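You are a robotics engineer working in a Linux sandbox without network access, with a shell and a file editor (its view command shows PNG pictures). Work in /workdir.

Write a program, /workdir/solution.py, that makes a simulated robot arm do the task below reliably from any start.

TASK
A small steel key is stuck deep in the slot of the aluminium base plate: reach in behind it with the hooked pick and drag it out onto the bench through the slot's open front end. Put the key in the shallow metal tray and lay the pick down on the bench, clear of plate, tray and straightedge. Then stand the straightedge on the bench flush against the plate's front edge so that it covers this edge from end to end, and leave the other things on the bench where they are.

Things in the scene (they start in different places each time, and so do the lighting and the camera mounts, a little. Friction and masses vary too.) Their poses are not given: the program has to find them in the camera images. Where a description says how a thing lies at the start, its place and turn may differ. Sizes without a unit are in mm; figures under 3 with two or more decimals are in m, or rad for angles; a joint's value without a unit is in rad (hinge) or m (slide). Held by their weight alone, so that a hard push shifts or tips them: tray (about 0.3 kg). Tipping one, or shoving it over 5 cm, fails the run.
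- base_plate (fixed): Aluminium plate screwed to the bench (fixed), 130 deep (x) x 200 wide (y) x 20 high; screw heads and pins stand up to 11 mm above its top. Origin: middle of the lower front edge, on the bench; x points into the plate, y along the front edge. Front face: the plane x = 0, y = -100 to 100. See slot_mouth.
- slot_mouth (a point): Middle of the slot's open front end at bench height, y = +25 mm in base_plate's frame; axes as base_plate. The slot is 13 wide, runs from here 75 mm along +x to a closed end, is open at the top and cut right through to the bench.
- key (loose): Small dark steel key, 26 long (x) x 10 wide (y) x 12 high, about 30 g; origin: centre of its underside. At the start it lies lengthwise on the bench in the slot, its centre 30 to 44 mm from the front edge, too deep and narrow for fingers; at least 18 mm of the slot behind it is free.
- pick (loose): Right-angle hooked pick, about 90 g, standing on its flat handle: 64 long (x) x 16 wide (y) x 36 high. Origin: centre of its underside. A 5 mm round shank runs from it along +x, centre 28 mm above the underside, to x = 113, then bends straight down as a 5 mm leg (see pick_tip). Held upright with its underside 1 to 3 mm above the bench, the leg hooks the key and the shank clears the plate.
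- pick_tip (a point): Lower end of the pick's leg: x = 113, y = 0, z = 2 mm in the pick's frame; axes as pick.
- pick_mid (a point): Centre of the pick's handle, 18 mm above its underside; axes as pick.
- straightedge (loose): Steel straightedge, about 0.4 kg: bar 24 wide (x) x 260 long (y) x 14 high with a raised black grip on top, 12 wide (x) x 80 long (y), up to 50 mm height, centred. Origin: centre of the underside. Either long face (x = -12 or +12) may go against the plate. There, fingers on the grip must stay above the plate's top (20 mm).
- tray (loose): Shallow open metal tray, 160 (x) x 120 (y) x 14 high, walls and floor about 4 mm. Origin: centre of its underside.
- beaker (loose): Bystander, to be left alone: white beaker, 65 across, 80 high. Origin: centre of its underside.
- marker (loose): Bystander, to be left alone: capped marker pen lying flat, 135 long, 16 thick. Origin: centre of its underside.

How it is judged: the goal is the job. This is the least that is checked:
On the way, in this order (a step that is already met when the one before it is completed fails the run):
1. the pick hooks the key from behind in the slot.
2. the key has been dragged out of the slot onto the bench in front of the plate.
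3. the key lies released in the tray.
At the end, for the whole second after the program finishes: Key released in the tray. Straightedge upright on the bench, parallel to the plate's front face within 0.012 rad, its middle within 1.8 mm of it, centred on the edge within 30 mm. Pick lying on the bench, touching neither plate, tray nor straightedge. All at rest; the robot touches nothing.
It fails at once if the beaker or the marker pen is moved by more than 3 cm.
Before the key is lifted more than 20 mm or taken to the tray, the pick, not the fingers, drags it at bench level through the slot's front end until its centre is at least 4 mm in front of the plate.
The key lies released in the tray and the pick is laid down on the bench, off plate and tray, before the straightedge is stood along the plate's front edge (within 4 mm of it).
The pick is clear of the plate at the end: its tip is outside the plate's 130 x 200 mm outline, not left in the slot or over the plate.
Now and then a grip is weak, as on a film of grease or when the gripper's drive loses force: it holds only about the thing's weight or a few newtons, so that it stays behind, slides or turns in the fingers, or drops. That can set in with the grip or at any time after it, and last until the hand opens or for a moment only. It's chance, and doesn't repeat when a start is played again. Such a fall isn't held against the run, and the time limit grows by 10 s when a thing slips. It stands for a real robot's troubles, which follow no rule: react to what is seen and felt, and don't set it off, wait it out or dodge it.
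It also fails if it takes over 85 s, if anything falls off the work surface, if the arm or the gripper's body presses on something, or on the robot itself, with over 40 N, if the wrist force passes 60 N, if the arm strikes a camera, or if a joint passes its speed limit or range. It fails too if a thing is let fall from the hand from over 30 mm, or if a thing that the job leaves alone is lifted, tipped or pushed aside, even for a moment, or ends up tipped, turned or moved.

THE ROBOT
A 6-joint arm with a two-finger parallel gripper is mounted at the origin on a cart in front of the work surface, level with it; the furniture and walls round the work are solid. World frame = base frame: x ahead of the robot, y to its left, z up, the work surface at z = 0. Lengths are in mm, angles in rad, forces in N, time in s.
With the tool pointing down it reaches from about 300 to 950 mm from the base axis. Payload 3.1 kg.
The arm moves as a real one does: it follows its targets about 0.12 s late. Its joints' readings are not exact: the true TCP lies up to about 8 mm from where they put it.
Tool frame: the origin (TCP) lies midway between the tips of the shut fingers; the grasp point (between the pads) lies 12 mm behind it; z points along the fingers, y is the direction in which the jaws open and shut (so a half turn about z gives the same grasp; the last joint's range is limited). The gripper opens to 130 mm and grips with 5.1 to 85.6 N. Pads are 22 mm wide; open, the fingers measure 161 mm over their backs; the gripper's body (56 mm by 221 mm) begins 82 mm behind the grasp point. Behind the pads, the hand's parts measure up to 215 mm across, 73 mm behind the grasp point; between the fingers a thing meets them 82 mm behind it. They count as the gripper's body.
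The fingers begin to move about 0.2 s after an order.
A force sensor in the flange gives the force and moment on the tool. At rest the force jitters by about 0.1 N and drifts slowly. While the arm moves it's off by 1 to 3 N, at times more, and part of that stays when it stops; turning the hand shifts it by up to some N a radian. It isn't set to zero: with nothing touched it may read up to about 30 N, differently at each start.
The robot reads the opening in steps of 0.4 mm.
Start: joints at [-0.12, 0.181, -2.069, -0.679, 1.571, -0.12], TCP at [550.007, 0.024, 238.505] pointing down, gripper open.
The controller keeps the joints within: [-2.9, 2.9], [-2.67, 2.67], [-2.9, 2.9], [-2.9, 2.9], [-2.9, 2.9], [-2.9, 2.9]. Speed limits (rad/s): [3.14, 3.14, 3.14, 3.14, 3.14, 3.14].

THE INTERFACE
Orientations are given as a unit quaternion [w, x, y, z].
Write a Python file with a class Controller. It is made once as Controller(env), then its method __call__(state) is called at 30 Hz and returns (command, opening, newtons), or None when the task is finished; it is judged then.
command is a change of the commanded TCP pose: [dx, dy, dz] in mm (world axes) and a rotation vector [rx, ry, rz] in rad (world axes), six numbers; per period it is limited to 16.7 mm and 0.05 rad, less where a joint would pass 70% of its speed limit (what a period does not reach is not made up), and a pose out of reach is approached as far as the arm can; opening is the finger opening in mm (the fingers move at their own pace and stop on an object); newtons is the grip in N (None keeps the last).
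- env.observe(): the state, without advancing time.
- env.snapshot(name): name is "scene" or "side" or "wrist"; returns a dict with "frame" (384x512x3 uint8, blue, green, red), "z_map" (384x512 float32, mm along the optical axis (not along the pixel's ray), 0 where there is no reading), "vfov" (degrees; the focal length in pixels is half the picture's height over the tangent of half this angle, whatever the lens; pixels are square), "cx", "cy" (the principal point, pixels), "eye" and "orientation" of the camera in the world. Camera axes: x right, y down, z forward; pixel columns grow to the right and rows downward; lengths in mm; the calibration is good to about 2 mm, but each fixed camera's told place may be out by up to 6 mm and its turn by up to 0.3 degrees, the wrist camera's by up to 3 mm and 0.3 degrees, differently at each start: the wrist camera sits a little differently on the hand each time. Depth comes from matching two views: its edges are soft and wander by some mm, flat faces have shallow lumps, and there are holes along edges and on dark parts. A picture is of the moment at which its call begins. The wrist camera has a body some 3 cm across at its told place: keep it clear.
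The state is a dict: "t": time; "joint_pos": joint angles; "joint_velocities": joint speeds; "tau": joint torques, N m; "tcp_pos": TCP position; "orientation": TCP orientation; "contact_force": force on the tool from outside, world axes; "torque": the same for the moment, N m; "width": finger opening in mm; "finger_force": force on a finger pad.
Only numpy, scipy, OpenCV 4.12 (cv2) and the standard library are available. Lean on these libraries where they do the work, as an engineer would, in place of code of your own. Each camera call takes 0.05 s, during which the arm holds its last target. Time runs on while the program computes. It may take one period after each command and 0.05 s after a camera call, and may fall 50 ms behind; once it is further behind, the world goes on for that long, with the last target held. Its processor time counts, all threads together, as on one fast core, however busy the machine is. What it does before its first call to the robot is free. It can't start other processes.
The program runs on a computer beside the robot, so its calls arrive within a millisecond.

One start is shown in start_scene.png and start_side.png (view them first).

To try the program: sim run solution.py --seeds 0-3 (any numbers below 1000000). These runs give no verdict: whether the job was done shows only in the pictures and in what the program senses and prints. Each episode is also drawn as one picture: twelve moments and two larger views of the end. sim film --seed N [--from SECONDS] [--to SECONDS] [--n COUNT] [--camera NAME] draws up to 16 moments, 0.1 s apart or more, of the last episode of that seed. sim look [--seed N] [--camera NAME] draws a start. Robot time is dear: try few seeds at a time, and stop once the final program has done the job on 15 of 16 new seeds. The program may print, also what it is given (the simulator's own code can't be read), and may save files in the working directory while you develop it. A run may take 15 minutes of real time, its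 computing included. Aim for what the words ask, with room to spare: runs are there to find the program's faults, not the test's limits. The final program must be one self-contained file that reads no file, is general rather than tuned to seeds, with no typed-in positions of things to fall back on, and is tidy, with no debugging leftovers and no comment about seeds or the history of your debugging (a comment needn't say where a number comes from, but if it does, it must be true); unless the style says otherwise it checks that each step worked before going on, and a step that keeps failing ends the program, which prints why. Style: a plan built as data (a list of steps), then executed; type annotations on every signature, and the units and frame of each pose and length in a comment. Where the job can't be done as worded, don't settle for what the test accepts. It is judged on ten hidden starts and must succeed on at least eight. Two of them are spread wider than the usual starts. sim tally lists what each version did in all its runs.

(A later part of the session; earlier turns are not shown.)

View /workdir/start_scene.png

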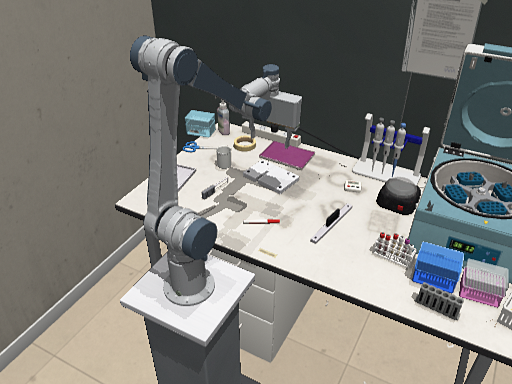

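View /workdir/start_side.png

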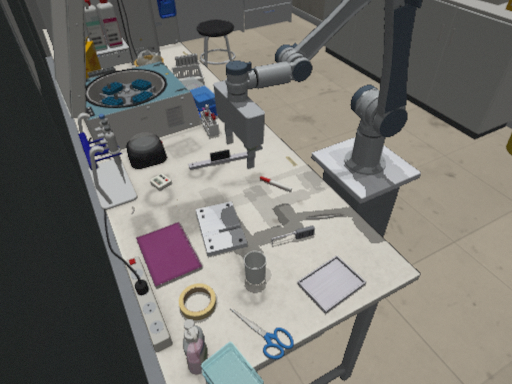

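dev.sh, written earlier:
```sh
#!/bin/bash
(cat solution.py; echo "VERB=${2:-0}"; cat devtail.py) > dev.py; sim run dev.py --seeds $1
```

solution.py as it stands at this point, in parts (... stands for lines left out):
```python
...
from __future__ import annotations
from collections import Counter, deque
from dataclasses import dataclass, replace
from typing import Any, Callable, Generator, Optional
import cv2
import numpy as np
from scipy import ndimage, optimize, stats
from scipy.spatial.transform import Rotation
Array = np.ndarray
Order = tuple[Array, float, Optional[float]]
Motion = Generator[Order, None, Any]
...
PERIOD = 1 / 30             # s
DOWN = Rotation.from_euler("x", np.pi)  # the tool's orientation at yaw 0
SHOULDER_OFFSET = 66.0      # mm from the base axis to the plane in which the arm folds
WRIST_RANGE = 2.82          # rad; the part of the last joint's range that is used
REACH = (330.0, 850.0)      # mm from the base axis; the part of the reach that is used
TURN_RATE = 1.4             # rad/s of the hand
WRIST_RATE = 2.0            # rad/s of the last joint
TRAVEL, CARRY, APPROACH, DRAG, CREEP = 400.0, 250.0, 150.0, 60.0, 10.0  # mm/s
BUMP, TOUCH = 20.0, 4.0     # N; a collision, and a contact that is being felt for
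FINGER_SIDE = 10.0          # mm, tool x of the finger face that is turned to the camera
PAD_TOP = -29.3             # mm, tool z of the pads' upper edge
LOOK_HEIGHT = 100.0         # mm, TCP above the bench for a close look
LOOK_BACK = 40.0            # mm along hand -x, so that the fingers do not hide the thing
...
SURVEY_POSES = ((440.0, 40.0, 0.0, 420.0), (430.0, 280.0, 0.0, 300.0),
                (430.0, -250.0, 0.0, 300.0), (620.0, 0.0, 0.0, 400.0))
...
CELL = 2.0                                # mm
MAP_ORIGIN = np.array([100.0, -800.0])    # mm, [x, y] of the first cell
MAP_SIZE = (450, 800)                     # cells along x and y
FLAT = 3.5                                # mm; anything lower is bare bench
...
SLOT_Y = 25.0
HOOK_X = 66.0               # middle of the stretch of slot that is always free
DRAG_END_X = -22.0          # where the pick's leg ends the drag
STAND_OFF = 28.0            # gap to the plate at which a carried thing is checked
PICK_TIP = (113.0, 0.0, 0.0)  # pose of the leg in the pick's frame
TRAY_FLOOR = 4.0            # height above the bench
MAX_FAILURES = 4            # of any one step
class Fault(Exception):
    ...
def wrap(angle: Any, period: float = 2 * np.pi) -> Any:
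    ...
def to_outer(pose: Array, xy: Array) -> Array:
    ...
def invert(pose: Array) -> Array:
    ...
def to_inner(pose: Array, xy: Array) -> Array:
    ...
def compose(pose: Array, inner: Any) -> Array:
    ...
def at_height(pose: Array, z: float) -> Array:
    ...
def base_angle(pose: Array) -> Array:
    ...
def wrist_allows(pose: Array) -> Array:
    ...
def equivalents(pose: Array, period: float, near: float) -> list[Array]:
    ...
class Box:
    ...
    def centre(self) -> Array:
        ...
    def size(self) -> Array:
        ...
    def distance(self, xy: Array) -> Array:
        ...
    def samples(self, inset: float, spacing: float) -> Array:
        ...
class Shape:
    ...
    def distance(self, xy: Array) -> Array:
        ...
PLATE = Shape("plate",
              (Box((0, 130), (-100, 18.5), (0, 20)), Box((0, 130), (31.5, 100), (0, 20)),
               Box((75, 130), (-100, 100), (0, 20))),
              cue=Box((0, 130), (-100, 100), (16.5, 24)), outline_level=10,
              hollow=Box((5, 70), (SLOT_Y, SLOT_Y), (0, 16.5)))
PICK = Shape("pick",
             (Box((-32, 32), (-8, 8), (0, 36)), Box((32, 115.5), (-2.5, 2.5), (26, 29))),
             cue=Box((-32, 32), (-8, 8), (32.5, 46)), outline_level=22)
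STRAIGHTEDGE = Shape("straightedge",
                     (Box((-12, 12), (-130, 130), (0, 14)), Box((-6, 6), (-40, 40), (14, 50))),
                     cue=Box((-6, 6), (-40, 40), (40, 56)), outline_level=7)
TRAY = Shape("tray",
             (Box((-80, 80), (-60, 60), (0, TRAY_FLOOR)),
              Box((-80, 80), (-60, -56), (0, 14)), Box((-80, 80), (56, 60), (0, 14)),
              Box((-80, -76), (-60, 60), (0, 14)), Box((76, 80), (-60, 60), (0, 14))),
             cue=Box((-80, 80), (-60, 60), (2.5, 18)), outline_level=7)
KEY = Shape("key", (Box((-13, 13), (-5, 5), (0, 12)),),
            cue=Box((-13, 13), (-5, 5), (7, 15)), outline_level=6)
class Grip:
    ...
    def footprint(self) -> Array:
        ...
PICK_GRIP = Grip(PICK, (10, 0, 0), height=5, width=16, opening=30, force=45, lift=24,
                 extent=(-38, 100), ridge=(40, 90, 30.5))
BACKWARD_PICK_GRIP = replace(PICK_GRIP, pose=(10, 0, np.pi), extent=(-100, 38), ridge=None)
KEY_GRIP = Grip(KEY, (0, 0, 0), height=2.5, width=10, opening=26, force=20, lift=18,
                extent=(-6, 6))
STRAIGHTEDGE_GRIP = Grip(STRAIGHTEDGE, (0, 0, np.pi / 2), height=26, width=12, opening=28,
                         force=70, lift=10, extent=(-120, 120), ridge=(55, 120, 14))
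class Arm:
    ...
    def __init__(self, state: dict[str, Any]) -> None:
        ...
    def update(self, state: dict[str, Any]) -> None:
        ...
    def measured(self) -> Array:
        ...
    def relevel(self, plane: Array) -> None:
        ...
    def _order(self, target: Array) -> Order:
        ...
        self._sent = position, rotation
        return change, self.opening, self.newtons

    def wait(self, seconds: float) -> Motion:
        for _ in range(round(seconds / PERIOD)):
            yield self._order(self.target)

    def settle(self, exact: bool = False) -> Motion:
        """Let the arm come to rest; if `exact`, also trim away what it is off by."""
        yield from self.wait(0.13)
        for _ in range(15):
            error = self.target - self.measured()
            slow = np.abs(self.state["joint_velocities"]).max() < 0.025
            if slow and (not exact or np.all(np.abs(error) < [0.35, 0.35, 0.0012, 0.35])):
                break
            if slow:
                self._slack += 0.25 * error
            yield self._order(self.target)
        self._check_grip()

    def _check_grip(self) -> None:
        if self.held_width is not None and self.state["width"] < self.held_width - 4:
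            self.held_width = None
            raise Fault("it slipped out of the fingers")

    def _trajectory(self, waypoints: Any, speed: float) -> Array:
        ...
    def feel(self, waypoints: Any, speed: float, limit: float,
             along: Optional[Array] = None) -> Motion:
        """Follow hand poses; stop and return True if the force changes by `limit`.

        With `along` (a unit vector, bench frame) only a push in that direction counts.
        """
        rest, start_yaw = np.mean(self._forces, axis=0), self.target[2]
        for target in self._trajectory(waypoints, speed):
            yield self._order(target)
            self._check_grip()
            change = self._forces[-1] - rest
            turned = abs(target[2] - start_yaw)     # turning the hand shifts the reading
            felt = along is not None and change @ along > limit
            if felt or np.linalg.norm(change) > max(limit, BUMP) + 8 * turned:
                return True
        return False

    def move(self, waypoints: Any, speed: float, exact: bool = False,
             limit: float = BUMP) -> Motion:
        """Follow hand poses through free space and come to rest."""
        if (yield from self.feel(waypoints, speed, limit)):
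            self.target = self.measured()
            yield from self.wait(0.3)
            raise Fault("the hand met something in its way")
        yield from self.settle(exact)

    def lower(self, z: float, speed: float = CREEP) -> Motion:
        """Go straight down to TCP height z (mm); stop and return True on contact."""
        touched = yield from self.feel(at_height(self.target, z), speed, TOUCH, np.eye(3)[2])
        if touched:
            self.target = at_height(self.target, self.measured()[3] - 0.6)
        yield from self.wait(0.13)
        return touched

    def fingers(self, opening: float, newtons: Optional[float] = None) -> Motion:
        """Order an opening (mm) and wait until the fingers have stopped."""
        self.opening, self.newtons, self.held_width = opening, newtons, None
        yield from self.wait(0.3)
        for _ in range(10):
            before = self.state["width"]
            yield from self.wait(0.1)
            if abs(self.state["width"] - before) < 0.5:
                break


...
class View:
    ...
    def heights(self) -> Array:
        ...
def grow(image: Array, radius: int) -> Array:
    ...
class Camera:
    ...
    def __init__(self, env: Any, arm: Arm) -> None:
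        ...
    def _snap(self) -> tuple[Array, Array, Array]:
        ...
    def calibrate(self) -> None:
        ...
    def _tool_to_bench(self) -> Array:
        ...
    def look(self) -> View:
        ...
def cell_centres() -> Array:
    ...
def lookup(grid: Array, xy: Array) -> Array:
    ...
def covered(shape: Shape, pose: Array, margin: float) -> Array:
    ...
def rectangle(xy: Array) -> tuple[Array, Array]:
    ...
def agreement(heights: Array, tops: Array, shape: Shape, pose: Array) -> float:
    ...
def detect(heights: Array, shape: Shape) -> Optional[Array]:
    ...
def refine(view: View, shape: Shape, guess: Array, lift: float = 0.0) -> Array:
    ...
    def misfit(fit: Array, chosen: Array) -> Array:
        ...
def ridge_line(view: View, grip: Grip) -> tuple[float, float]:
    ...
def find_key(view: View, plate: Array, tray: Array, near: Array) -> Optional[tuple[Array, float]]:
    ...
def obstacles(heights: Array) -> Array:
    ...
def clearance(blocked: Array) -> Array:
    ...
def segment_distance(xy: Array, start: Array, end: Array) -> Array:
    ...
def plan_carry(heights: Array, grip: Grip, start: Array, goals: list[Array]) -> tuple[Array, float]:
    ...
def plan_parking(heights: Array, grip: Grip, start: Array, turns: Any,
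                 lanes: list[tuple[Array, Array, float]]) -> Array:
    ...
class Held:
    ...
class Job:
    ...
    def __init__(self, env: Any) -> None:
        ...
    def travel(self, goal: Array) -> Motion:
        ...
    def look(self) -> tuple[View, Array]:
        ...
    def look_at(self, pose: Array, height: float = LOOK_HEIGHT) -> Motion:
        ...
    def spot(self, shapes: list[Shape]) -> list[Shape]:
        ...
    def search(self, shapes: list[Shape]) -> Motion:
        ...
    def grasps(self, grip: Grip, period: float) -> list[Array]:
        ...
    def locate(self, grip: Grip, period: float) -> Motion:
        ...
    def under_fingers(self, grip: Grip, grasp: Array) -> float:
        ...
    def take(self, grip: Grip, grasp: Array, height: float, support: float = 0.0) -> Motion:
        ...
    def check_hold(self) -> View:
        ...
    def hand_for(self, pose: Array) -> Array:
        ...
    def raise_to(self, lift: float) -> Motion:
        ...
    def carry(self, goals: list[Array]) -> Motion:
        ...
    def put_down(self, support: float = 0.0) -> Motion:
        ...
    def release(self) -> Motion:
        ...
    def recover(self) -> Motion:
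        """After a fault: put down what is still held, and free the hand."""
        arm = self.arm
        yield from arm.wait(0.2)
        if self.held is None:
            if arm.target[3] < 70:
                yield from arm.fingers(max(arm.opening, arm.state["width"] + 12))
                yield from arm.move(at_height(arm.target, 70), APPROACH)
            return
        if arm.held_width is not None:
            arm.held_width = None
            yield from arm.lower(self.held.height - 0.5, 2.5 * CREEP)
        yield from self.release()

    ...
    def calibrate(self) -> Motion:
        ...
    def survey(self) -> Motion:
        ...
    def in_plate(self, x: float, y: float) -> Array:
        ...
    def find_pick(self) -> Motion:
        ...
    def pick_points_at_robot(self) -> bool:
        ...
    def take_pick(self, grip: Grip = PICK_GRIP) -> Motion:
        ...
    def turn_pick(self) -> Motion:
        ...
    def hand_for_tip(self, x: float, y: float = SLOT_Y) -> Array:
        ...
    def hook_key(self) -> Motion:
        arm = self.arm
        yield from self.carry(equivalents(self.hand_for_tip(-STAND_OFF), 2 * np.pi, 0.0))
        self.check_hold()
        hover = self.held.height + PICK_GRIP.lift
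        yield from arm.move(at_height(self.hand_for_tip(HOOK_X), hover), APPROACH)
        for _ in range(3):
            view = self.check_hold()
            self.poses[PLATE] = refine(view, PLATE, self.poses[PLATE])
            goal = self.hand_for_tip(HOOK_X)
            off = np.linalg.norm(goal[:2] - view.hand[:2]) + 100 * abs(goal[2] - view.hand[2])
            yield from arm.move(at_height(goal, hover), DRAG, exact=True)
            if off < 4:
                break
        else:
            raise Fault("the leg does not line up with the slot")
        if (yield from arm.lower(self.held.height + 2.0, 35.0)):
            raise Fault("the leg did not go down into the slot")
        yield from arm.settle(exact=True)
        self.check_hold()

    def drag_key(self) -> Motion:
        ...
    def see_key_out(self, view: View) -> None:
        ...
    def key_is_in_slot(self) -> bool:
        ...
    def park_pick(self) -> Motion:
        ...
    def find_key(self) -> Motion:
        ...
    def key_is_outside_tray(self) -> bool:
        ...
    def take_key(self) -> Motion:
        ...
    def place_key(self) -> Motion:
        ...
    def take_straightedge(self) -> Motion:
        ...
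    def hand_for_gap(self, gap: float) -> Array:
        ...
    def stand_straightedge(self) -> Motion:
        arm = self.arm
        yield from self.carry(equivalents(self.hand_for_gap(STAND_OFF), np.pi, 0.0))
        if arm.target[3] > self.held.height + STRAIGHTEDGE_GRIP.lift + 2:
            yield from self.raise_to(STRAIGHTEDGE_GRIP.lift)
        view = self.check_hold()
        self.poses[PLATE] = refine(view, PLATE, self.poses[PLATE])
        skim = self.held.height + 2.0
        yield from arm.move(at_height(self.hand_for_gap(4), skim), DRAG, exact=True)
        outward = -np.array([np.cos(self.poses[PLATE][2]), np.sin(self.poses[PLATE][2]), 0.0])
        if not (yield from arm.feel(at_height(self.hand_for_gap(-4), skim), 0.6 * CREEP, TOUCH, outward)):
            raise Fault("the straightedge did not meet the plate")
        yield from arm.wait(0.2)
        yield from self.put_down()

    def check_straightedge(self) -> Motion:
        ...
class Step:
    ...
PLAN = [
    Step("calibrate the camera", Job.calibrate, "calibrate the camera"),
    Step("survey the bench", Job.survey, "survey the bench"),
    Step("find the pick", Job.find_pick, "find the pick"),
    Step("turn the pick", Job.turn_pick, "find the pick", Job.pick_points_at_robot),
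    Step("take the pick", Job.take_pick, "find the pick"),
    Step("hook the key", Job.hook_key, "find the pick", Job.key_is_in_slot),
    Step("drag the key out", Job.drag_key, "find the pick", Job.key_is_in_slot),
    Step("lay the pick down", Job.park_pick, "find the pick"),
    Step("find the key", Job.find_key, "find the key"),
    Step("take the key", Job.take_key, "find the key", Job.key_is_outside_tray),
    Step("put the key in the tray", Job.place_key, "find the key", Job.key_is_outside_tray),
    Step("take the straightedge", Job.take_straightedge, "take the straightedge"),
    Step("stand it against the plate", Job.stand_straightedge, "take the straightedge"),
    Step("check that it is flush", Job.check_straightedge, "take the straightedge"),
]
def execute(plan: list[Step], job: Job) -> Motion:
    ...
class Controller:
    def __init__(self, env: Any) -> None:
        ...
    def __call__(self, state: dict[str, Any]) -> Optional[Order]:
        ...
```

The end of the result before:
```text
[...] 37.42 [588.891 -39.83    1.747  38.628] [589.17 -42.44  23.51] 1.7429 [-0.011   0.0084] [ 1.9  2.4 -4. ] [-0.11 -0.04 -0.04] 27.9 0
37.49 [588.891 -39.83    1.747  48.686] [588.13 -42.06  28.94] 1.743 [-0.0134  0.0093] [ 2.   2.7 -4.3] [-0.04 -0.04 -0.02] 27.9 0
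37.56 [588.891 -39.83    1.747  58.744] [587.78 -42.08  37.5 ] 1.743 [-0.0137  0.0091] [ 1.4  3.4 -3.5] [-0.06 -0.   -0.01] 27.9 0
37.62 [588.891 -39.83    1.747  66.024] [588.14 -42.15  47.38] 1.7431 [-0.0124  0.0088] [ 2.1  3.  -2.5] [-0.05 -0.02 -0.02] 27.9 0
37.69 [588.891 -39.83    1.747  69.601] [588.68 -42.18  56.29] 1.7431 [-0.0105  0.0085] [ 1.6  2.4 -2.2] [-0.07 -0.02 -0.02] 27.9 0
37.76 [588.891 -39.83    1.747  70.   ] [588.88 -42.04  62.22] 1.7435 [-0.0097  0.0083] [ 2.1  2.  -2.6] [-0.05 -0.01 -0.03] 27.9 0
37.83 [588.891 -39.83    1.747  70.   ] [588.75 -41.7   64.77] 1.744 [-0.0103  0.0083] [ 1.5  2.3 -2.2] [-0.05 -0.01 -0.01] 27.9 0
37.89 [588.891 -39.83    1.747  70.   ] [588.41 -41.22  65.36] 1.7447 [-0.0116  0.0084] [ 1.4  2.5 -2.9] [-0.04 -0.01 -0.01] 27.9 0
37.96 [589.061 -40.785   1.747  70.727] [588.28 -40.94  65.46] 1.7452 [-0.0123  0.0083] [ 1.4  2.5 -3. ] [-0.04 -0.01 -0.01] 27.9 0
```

```bash
cd /workdir; cat > ed.py <<'E'
s=open('solution.py').read()
def rep(a,b):
    global s
    assert s.count(a)==1,(s.count(a),a); s=s.replace(a,b)
def between(a,b,new):
    global s
    i=s.index(a); j=s.index(b,i); s=s[:i]+new+s[j:]
def save(): open('solution.py','w').write(s)
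E
python3 - <<'E'
from ed import *
between("    def settle(","    def _check_grip",'''    def settle(self) -> Motion:
        """Let the arm come to rest."""
        yield from self.wait(0.17)
        for _ in range(12):
            if np.abs(self.state["joint_velocities"]).max() < 0.02:
                break
            yield self._order(self.target)
        self._check_grip()

    def trim(self) -> Motion:
        """Make up for what friction in the joints leaves the resting arm short by."""
        yield from self.wait(0.1)
        error = self.target - self.measured()
        if np.any(np.abs(error) > [0.6, 0.6, 0.002, 0.6]):
            self._slack = self._slack + error
            yield from self.wait(0.3)

    def halt(self) -> None:
        """Ask for the pose that the arm is in, which takes the load off a contact."""
        self.target, self._slack = self.measured(), np.zeros(4)

''')
between('''        if (yield from self.feel(waypoints, speed, limit)):''',"    def fingers(",'''        self.target, self._slack = self.target + self._slack, np.zeros(4)
        if (yield from self.feel(waypoints, speed, limit)):
            yield from self.wait(0.3)
            raise Fault("the hand met something in its way")
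        yield from self.settle()
        if exact:
            yield from self.trim()

    def lower(self, z: float, speed: float = CREEP) -> Motion:
        """Go straight down to TCP height z (mm); stop and return True on contact."""
        touched = yield from self.feel(at_height(self.target, z), speed, TOUCH, np.eye(3)[2])
        yield from self.wait(0.13)
        return touched

''')
rep("""8 * turned:
                return True""","""8 * turned:
                self.halt()
                return True""")
rep("yield from arm.settle(exact=True)","yield from arm.settle()")
rep("""        yield from arm.wait(0.2)
        yield from self.put_down()
""","""        lean = np.append(outward, 0.0)    # keeps it lightly against the plate on the way down
        yield from arm.move(arm.target - lean, CREEP)
        yield from self.put_down()
""")
save()
E
./dev.sh 2-5 1 | grep -v "   pick \["
```

```text
seed 2: ran (40.73 s, 0.25 s of it while the program computed)
  peaks (forces smoothed over 0.04 s; joint_speed as a share of its limit): {'wrist_N': 19.82, 'joint_speed': 0.45}
  printed:
    0.0 > calibrate the camera
    0.0 > survey the bench
    1.2 > find the pick
    2.8     key None
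    2.8 > take the pick
    5.1 > hook the key
    5.1     carry [497.4 225.4  -0.1] [455.8 106.3  -0.1] [464.1  37.2  -0.2] lift 24
    5.7     ridge lift 23.8 sunk -0.3 slope 0.003 ff 45 w 15.7
    7.0     ridge lift 24.8 sunk -0.9 slope -0.002 ff 45 w 15.7
    8.0     ridge lift 26.6 sunk -0.8 slope -0.002 ff 45 w 15.7
    8.0     plate [588.211  -6.658   6.115] moved -1.6 0.9 -0.0127
    8.8     ridge lift 24.5 sunk -0.8 slope -0.001 ff 45 w 15.7
    8.8     plate [588.245  -6.498   6.114] moved 0.0 0.2 -0.0012
    9.9     feel False [558.03  23.36  -0.17  10.33] goal [556.67  24.14  -0.17   7.  ]
    10.2     ridge lift 3.4 sunk -0.9 slope -0.003 ff 45 w 15.7
    10.2 > drag the key out
    12.0     ridge lift 3.0 sunk -0.3 slope 0.006 ff 45 w 15.7
    13.3     ridge lift 25.3 sunk -0.5 slope 0.003 ff 45 w 15.7
    13.3     key (array([-35.5 ,  29.37,  -3.39]), 0.0)
    13.3 > lay the pick down
    13.3     carry [474.1  63.7  -0.2] [419.1  63.7   0.2] [414.1  63.7   0.6] lift 24
    14.4     ridge lift 26.1 sunk -1.0 slope -0.003 ff 45 w 15.7
    14.9     feel False [415.19  63.03   0.63  13.56] goal [414.14  63.74   0.63   9.  ]
    15.7     feel False [414.79  62.85   0.63   4.65] goal [414.14  63.74   0.63   3.5 ]
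    17.1 > find the key
    18.5     key (array([-34.9 ,  29.89,  -3.4 ]), 0.0)
    18.5 > take the key
    20.9 > put the key in the tray
    20.9     carry [558.9  28.8  -0.4] [523.3 289.3  -0.4] [537.7 449.7  -0.4] lift 21
    23.9     feel False [537.67 449.26  -0.43  14.64] goal [537.67 449.73  -0.43  10.5 ]
    24.6     feel False [538.73 449.39  -0.43   6.49] goal [537.67 449.73  -0.43   5.  ]
    26.6     key (array([-1.1 ,  0.91, -0.32]), 4.0)
    26.6 > take the straightedge
    29.4     straightedge [ 497.203 -380.577    3.733] moved 0.4 2.3 0.0038
    31.6 > stand it against the plate
    31.6     carry [ 497.2 -380.6   -1. ] [523.  -90.2  -1.7] [548.8   0.2  -1.7] lift 24
    32.2     ridge lift 24.5 sunk -1.3 slope -0.005 ff 70 w 11.8
    32.2     straightedge [ 497.093 -380.814    3.733] moved 0.3 0.0 -0.0006
    34.7     ridge lift 11.2 sunk -1.1 slope -0.005 ff 70 w 11.8
    34.7     straightedge [549.859  -1.337   2.968] moved -0.1 -0.0 -0.0012
    34.7     plate [589.174  -5.794   6.117] moved 0.8 0.9 0.0027
    36.4     feel True [577.78  -4.45  -1.74  28.23] goal [581.43  -4.51  -1.74  28.  ]
    37.2     feel True [577.83  -4.69  -1.74  25.03] goal [578.76  -4.62  -1.74  24.5 ]
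    38.6 > check that it is flush
    39.3     plate [589.566  -6.016   6.115] moved 0.4 -0.2 -0.0016
    39.3     straightedge [577.397  -5.599   2.973] moved 0.1 1.0 -0.0027
    straightedge: gap 0.1 mm, skew -0.0003 rad, -1.6 mm off centre
    39.3 s: done
    runs/1799221633.92.pkl
seed 3: ran (39.85 s, 0.12 s of it while the program computed)
  peaks (forces smoothed over 0.04 s; joint_speed as a share of its limit): {'wrist_N': 18.05, 'joint_speed': 0.41}
  printed:
    0.0 > calibrate the camera
    0.0 > survey the bench
    1.2 > find the pick
    2.9     key None
    2.9 > take the pick
    5.2 > hook the key
    5.2     carry [548.5 144.6   1.4] [409.8  70.8   0.7] [471.1  -3.    0. ] lift 24
    5.8     ridge lift 23.9 sunk -0.2 slope 0.010 ff 45 w 15.7
    7.6     ridge lift 24.0 sunk -0.4 slope 0.002 ff 45 w 15.7
    8.6     ridge lift 26.4 sunk -0.4 slope 0.004 ff 45 w 15.7
    8.6     plate [600.363 -22.017   6.313] moved -2.5 1.1 -0.0079
    9.3     ridge lift 24.1 sunk -0.3 slope 0.003 ff 45 w 15.7
    9.3     plate [600.537 -21.895   6.312] moved 0.2 0.1 -0.0005
    10.5     feel False [566.45   1.04   0.03  10.34] goal [565.09   1.84   0.03   7.  ]
    10.8     ridge lift 3.1 sunk -0.5 slope 0.001 ff 45 w 15.7
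    10.8 > drag the key out
    12.6     ridge lift 2.8 sunk -0.5 slope 0.001 ff 45 w 15.7
    13.8     ridge lift 25.1 sunk -0.5 slope 0.004 ff 45 w 15.7
    13.8     key (array([-35.52,  26.93,  -3.33]), 0.0)
    13.8 > lay the pick down
    13.8     carry [476.5  24.4   0. ] [431.5  54.4   0. ] [386.5  84.4   0. ] lift 26
    14.2     ridge lift 26.9 sunk -0.4 slope 0.004 ff 45 w 15.7
    15.2     ridge lift 26.6 sunk -0.6 slope 0.004 ff 45 w 15.7
    15.7     feel False [387.    83.55   0.03  12.98] goal [386.52  84.37   0.03   9.  ]
    16.4     feel False [387.1   83.56   0.03   4.65] goal [386.52  84.37   0.03   3.5 ]
    17.9 > find the key
    18.9     key (array([-35.11,  27.12,  -3.35]), 0.0)
    18.9 > take the key
    21.2 > put the key in the tray
    21.2     carry [564.7   4.2  -0.2] [504.3 250.9  -0.2] [494.  447.6  -0.2] lift 20
    24.2     feel False [494.41 446.46  -0.17  13.65] goal [494.04 447.62  -0.17  10.5 ]
    25.0     feel False [495.05 447.21  -0.17   6.44] goal [494.04 447.62  -0.17   5.  ]
    27.0     key (array([-1.86,  0.44, -0.11]), 4.0)
    27.0 > take the straightedge
    29.5     straightedge [ 528.845 -274.194    2.286] moved -0.8 -1.9 0.0066
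    31.7 > stand it against the plate
    31.7     carry [ 528.8 -274.2    0.7] [ 519.7 -198.6    1.2] [560.6 -23.1   1.6] lift 11
    32.1     ridge lift 11.2 sunk -0.8 slope -0.000 ff 70 w 11.8
    32.1     straightedge [ 527.875 -274.772    2.287] moved -0.1 0.7 0.0001
    33.7     ridge lift 13.2 sunk -0.9 slope 0.009 ff 70 w 11.8
    33.7     straightedge [561.299 -23.912   3.17 ] moved 0.0 -0.4 -0.0005
    33.7     plate [601.478 -22.899   6.314] moved 0.9 -1.0 0.0014
    35.5     feel True [589.81 -23.84   1.6   28.05] goal [593.39 -22.9    1.6   28.  ]
    36.2     feel True [589.88 -24.07   1.6   25.09] goal [590.81 -23.8    1.6   24.5 ]
    37.6 > check that it is flush
    38.4     plate [602.101 -22.961   6.317] moved 0.6 -0.1 0.0029
    38.4     straightedge [590.157 -24.382   3.172] moved -0.1 0.0 0.0002
    straightedge: gap -0.0 mm, skew -0.0035 rad, -1.0 mm off centre
    38.4 s: done
    runs/1799221634.27.pkl
seed 4: ran (45.38 s, 0.15 s of it while the program computed)
  peaks (forces smoothed over 0.04 s; joint_speed as a share of its limit): {'wrist_N': 21.39, 'joint_speed': 0.45}
  printed:
    0.0 > calibrate the camera
    0.0 > survey the bench
    1.2 > find the pick
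    3.0     key None
    3.0 > take the pick
    5.2 > hook the key
    5.2     carry [444.2 342.7   0.1] [473.5 134.1  -0. ] [502.8  25.4  -0.2] lift 24
    5.7     ridge lift 22.9 sunk -0.9 slope -0.003 ff 45 w 15.7
    7.5     ridge lift 25.4 sunk -0.6 slope 0.004 ff 45 w 15.7
    8.6     ridge lift 26.1 sunk -1.1 slope -0.004 ff 45 w 15.7
    8.6     plate [626.364 -18.735   6.116] moved -2.1 0.5 -0.0121
    10.1     feel False [593.88  12.96  -0.17   9.23] goal [594.5   11.88  -0.17   7.  ]
    10.3     ridge lift 2.6 sunk -0.9 slope -0.001 ff 45 w 15.7
    10.3 > drag the key out
    12.1     ridge lift 2.6 sunk -0.9 slope -0.000 ff 45 w 15.7
    13.3     ridge lift 26.1 sunk -0.7 slope 0.005 ff 45 w 15.7
    13.3     key (array([-35.83,  26.45,  -3.28]), 0.0)
    13.3 > lay the pick down
    13.3     carry [511.8  51.1  -0.2] [466.8  66.1   0. ] [421.8  81.1   0.2] lift 24
    14.3     ridge lift 25.3 sunk -0.9 slope 0.004 ff 45 w 15.7
    14.8     feel False [422.33  80.39   0.23  13.46] goal [421.82  81.09   0.23   9.  ]
    15.5     feel False [422.4   80.41   0.23   4.63] goal [421.82  81.09   0.23   3.5 ]
    16.9 > find the key
    18.0     key (array([-36.12,  27.13,  -3.29]), 0.0)
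    18.0 > take the key
    20.3 > put the key in the tray
    20.3     carry [595.3  14.   -0.3] [540.  262.9  -0.3] [534.6 461.7  -0.3] lift 21
    23.5     feel False [534.95 461.16  -0.31  14.94] goal [534.64 461.69  -0.31  10.5 ]
    24.3     feel False [535.4  461.09  -0.31   6.25] goal [534.64 461.69  -0.31   5.  ]
    26.3     key (array([ 1.66, -1.24,  2.76]), 4.0)
    26.3 > take the straightedge
    29.0     straightedge [ 532.974 -313.344    4.48 ] moved 0.8 1.5 0.0125
    31.2 > stand it against the plate
    31.2     carry [ 533.  -313.3   -0.2] [ 459.9 -312.7    0.6] [586.9 -12.1   1.4] lift 13
    31.7     ridge lift -0.3 sunk 12.7 slope 0.007 ff 7 w 11.8
    31.7 s: 'stand it against the plate' failed: it has slipped in the fingers (12.7 mm, 0.007 rad)
    32.6     feel False [ 535.38 -313.72   -0.23   28.9 ] goal [ 532.97 -313.34   -0.23   25.5 ]
    33.9 > take the straightedge
    34.7     straightedge [ 533.292 -313.057    4.48 ] moved 1.0 1.8 0.0128
    36.8 > stand it against the plate
    36.8     carry [ 533.3 -313.1   -0.2] [ 485.1 -262.6    0.6] [586.9 -12.1   1.4] lift 10
    37.3     ridge lift 10.1 sunk -1.1 slope -0.001 ff 70 w 11.8
    37.3     straightedge [ 533.172 -313.172    4.479] moved -0.1 0.2 0.0007
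    39.5     ridge lift 11.7 sunk -1.0 slope 0.013 ff 70 w 11.8
    39.5     straightedge [587.629 -11.753   6.12 ] moved 0.2 0.6 0.0025
    39.5     plate [627.377 -19.698   6.117] moved 1.2 -0.8 0.0018
    41.1     feel True [615.22 -19.09   1.4   28.19] goal [619.32 -19.21   1.4   28.  ]
    41.9     feel True [615.34 -19.     1.4   24.98] goal [616.21 -19.26   1.4   24.5 ]
    43.2 > check that it is flush
    43.9     plate [627.685 -19.513   6.115] moved 0.3 0.2 -0.0020
    43.9     straightedge [615.668 -18.749   6.117] moved 0.2 -0.5 0.0006
    straightedge: gap -0.0 mm, skew 0.0016 rad, -1.3 mm off centre
    43.9 s: done
    runs/1799221643.33.pkl
seed 5: ran (40.64 s, 0.16 s of it while the program computed)
  peaks (forces smoothed over 0.04 s; joint_speed as a share of its limit): {'wrist_N': 23.12, 'joint_speed': 0.5}
  printed:
    0.0 > calibrate the camera
    0.0 > survey the bench
    1.2 > find the pick
    3.0     key None
    3.0 > take the pick
    5.4 > hook the key
    5.4     carry [366.2 318.4  -0.3] [447.5 235.4  -0.1] [428.7 -47.7  -0.1] lift 24
    5.9     ridge lift 23.9 sunk -0.5 slope 0.000 ff 45 w 15.7
    8.1     ridge lift 25.0 sunk -0.4 slope 0.001 ff 45 w 15.7
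    9.1     ridge lift 25.9 sunk -0.7 slope -0.003 ff 45 w 15.7
    9.1     plate [554.856 -87.025   6.193] moved -1.3 -0.2 0.0200
    9.9     ridge lift 24.4 sunk -0.5 slope -0.001 ff 45 w 15.7
    9.9     plate [554.725 -86.927   6.194] moved -0.1 0.1 0.0006
    11.0     feel False [523.35 -60.09  -0.09  10.34] goal [521.88 -59.1   -0.09   7.  ]
    11.3     ridge lift 3.1 sunk -0.6 slope -0.001 ff 45 w 15.7
    11.3 > drag the key out
    13.1     ridge lift 2.0 sunk -0.4 slope 0.002 ff 45 w 15.7
    14.4     ridge lift 25.7 sunk -0.8 slope -0.002 ff 45 w 15.7
    14.4     key (array([-36.44,  24.38,  -3.16]), 0.0)
    14.4 > lay the pick down
    14.4     carry [436.5 -26.4  -0.1] [366.5  36.1  -0.1] [346.5  48.6  -0.1] lift 24
    15.4     ridge lift 24.3 sunk -0.4 slope 0.007 ff 45 w 15.7
    15.9     feel False [347.57  47.87  -0.09  13.29] goal [346.51  48.61  -0.08   9.  ]
    16.7     feel False [347.1   47.83  -0.09   4.62] goal [346.51  48.61  -0.08   3.5 ]
    18.2 > find the key
    19.3     key (array([-36.18,  24.39,  -3.17]), 0.0)
    19.3 > take the key
    21.9 > put the key in the tray
    21.9     carry [520.9 -59.4  -0.1] [486.3 241.   -0.1] [501.8 441.5  -0.1] lift 22
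    25.4     feel False [502.08 440.98  -0.12  15.23] goal [501.78 441.46  -0.12  10.5 ]
    26.1     feel False [502.46 440.85  -0.12   6.21] goal [501.78 441.46  -0.12   5.  ]
    28.2     key (array([-1.57,  0.33, -0.04]), 4.0)
    28.2 > take the straightedge
    30.5     straightedge [ 392.724 -216.919    2.485] moved -0.6 -1.5 0.0076
    32.7 > stand it against the plate
    32.7     carry [ 392.7 -216.9    0.9] [ 478.8 -125.1    1.5] [514.9 -83.3   1.5] lift 11
    33.3     ridge lift 10.9 sunk -0.6 slope 0.003 ff 70 w 11.8
    33.3     straightedge [ 392.389 -216.981    2.485] moved 0.2 1.3 -0.0030
    34.5     ridge lift 12.8 sunk -0.9 slope 0.005 ff 70 w 11.8
    34.5     straightedge [515.247 -84.924   3.051] moved -0.2 -0.1 0.0011
    34.5     plate [555.809 -88.076   6.193] moved 1.2 -1.0 -0.0008
    36.3     feel True [544.56 -86.53   1.48  28.05] goal [547.97 -86.15   1.48  28.  ]
    37.1     feel True [544.64 -86.82   1.48  25.2 ] goal [545.56 -86.62   1.48  24.5 ]
    38.5 > check that it is flush
    39.2     plate [556.435 -88.067   6.195] moved 0.6 0.1 0.0024
    39.2     straightedge [544.827 -87.96    3.051] moved -0.3 -0.1 0.0003
    straightedge: gap -0.4 mm, skew -0.0020 rad, -0.9 mm off centre
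    39.2 s: done
    runs/1799221636.52.pkl
seed 2 drawn, picture: /workdir/pics/film_24_2.png
seed 3 drawn, picture: /workdir/pics/film_24_3.png
seed 4 drawn, picture: /workdir/pics/film_24_4.png
seed 5 drawn, picture: /workdir/pics/film_24_5.png
4 run
```

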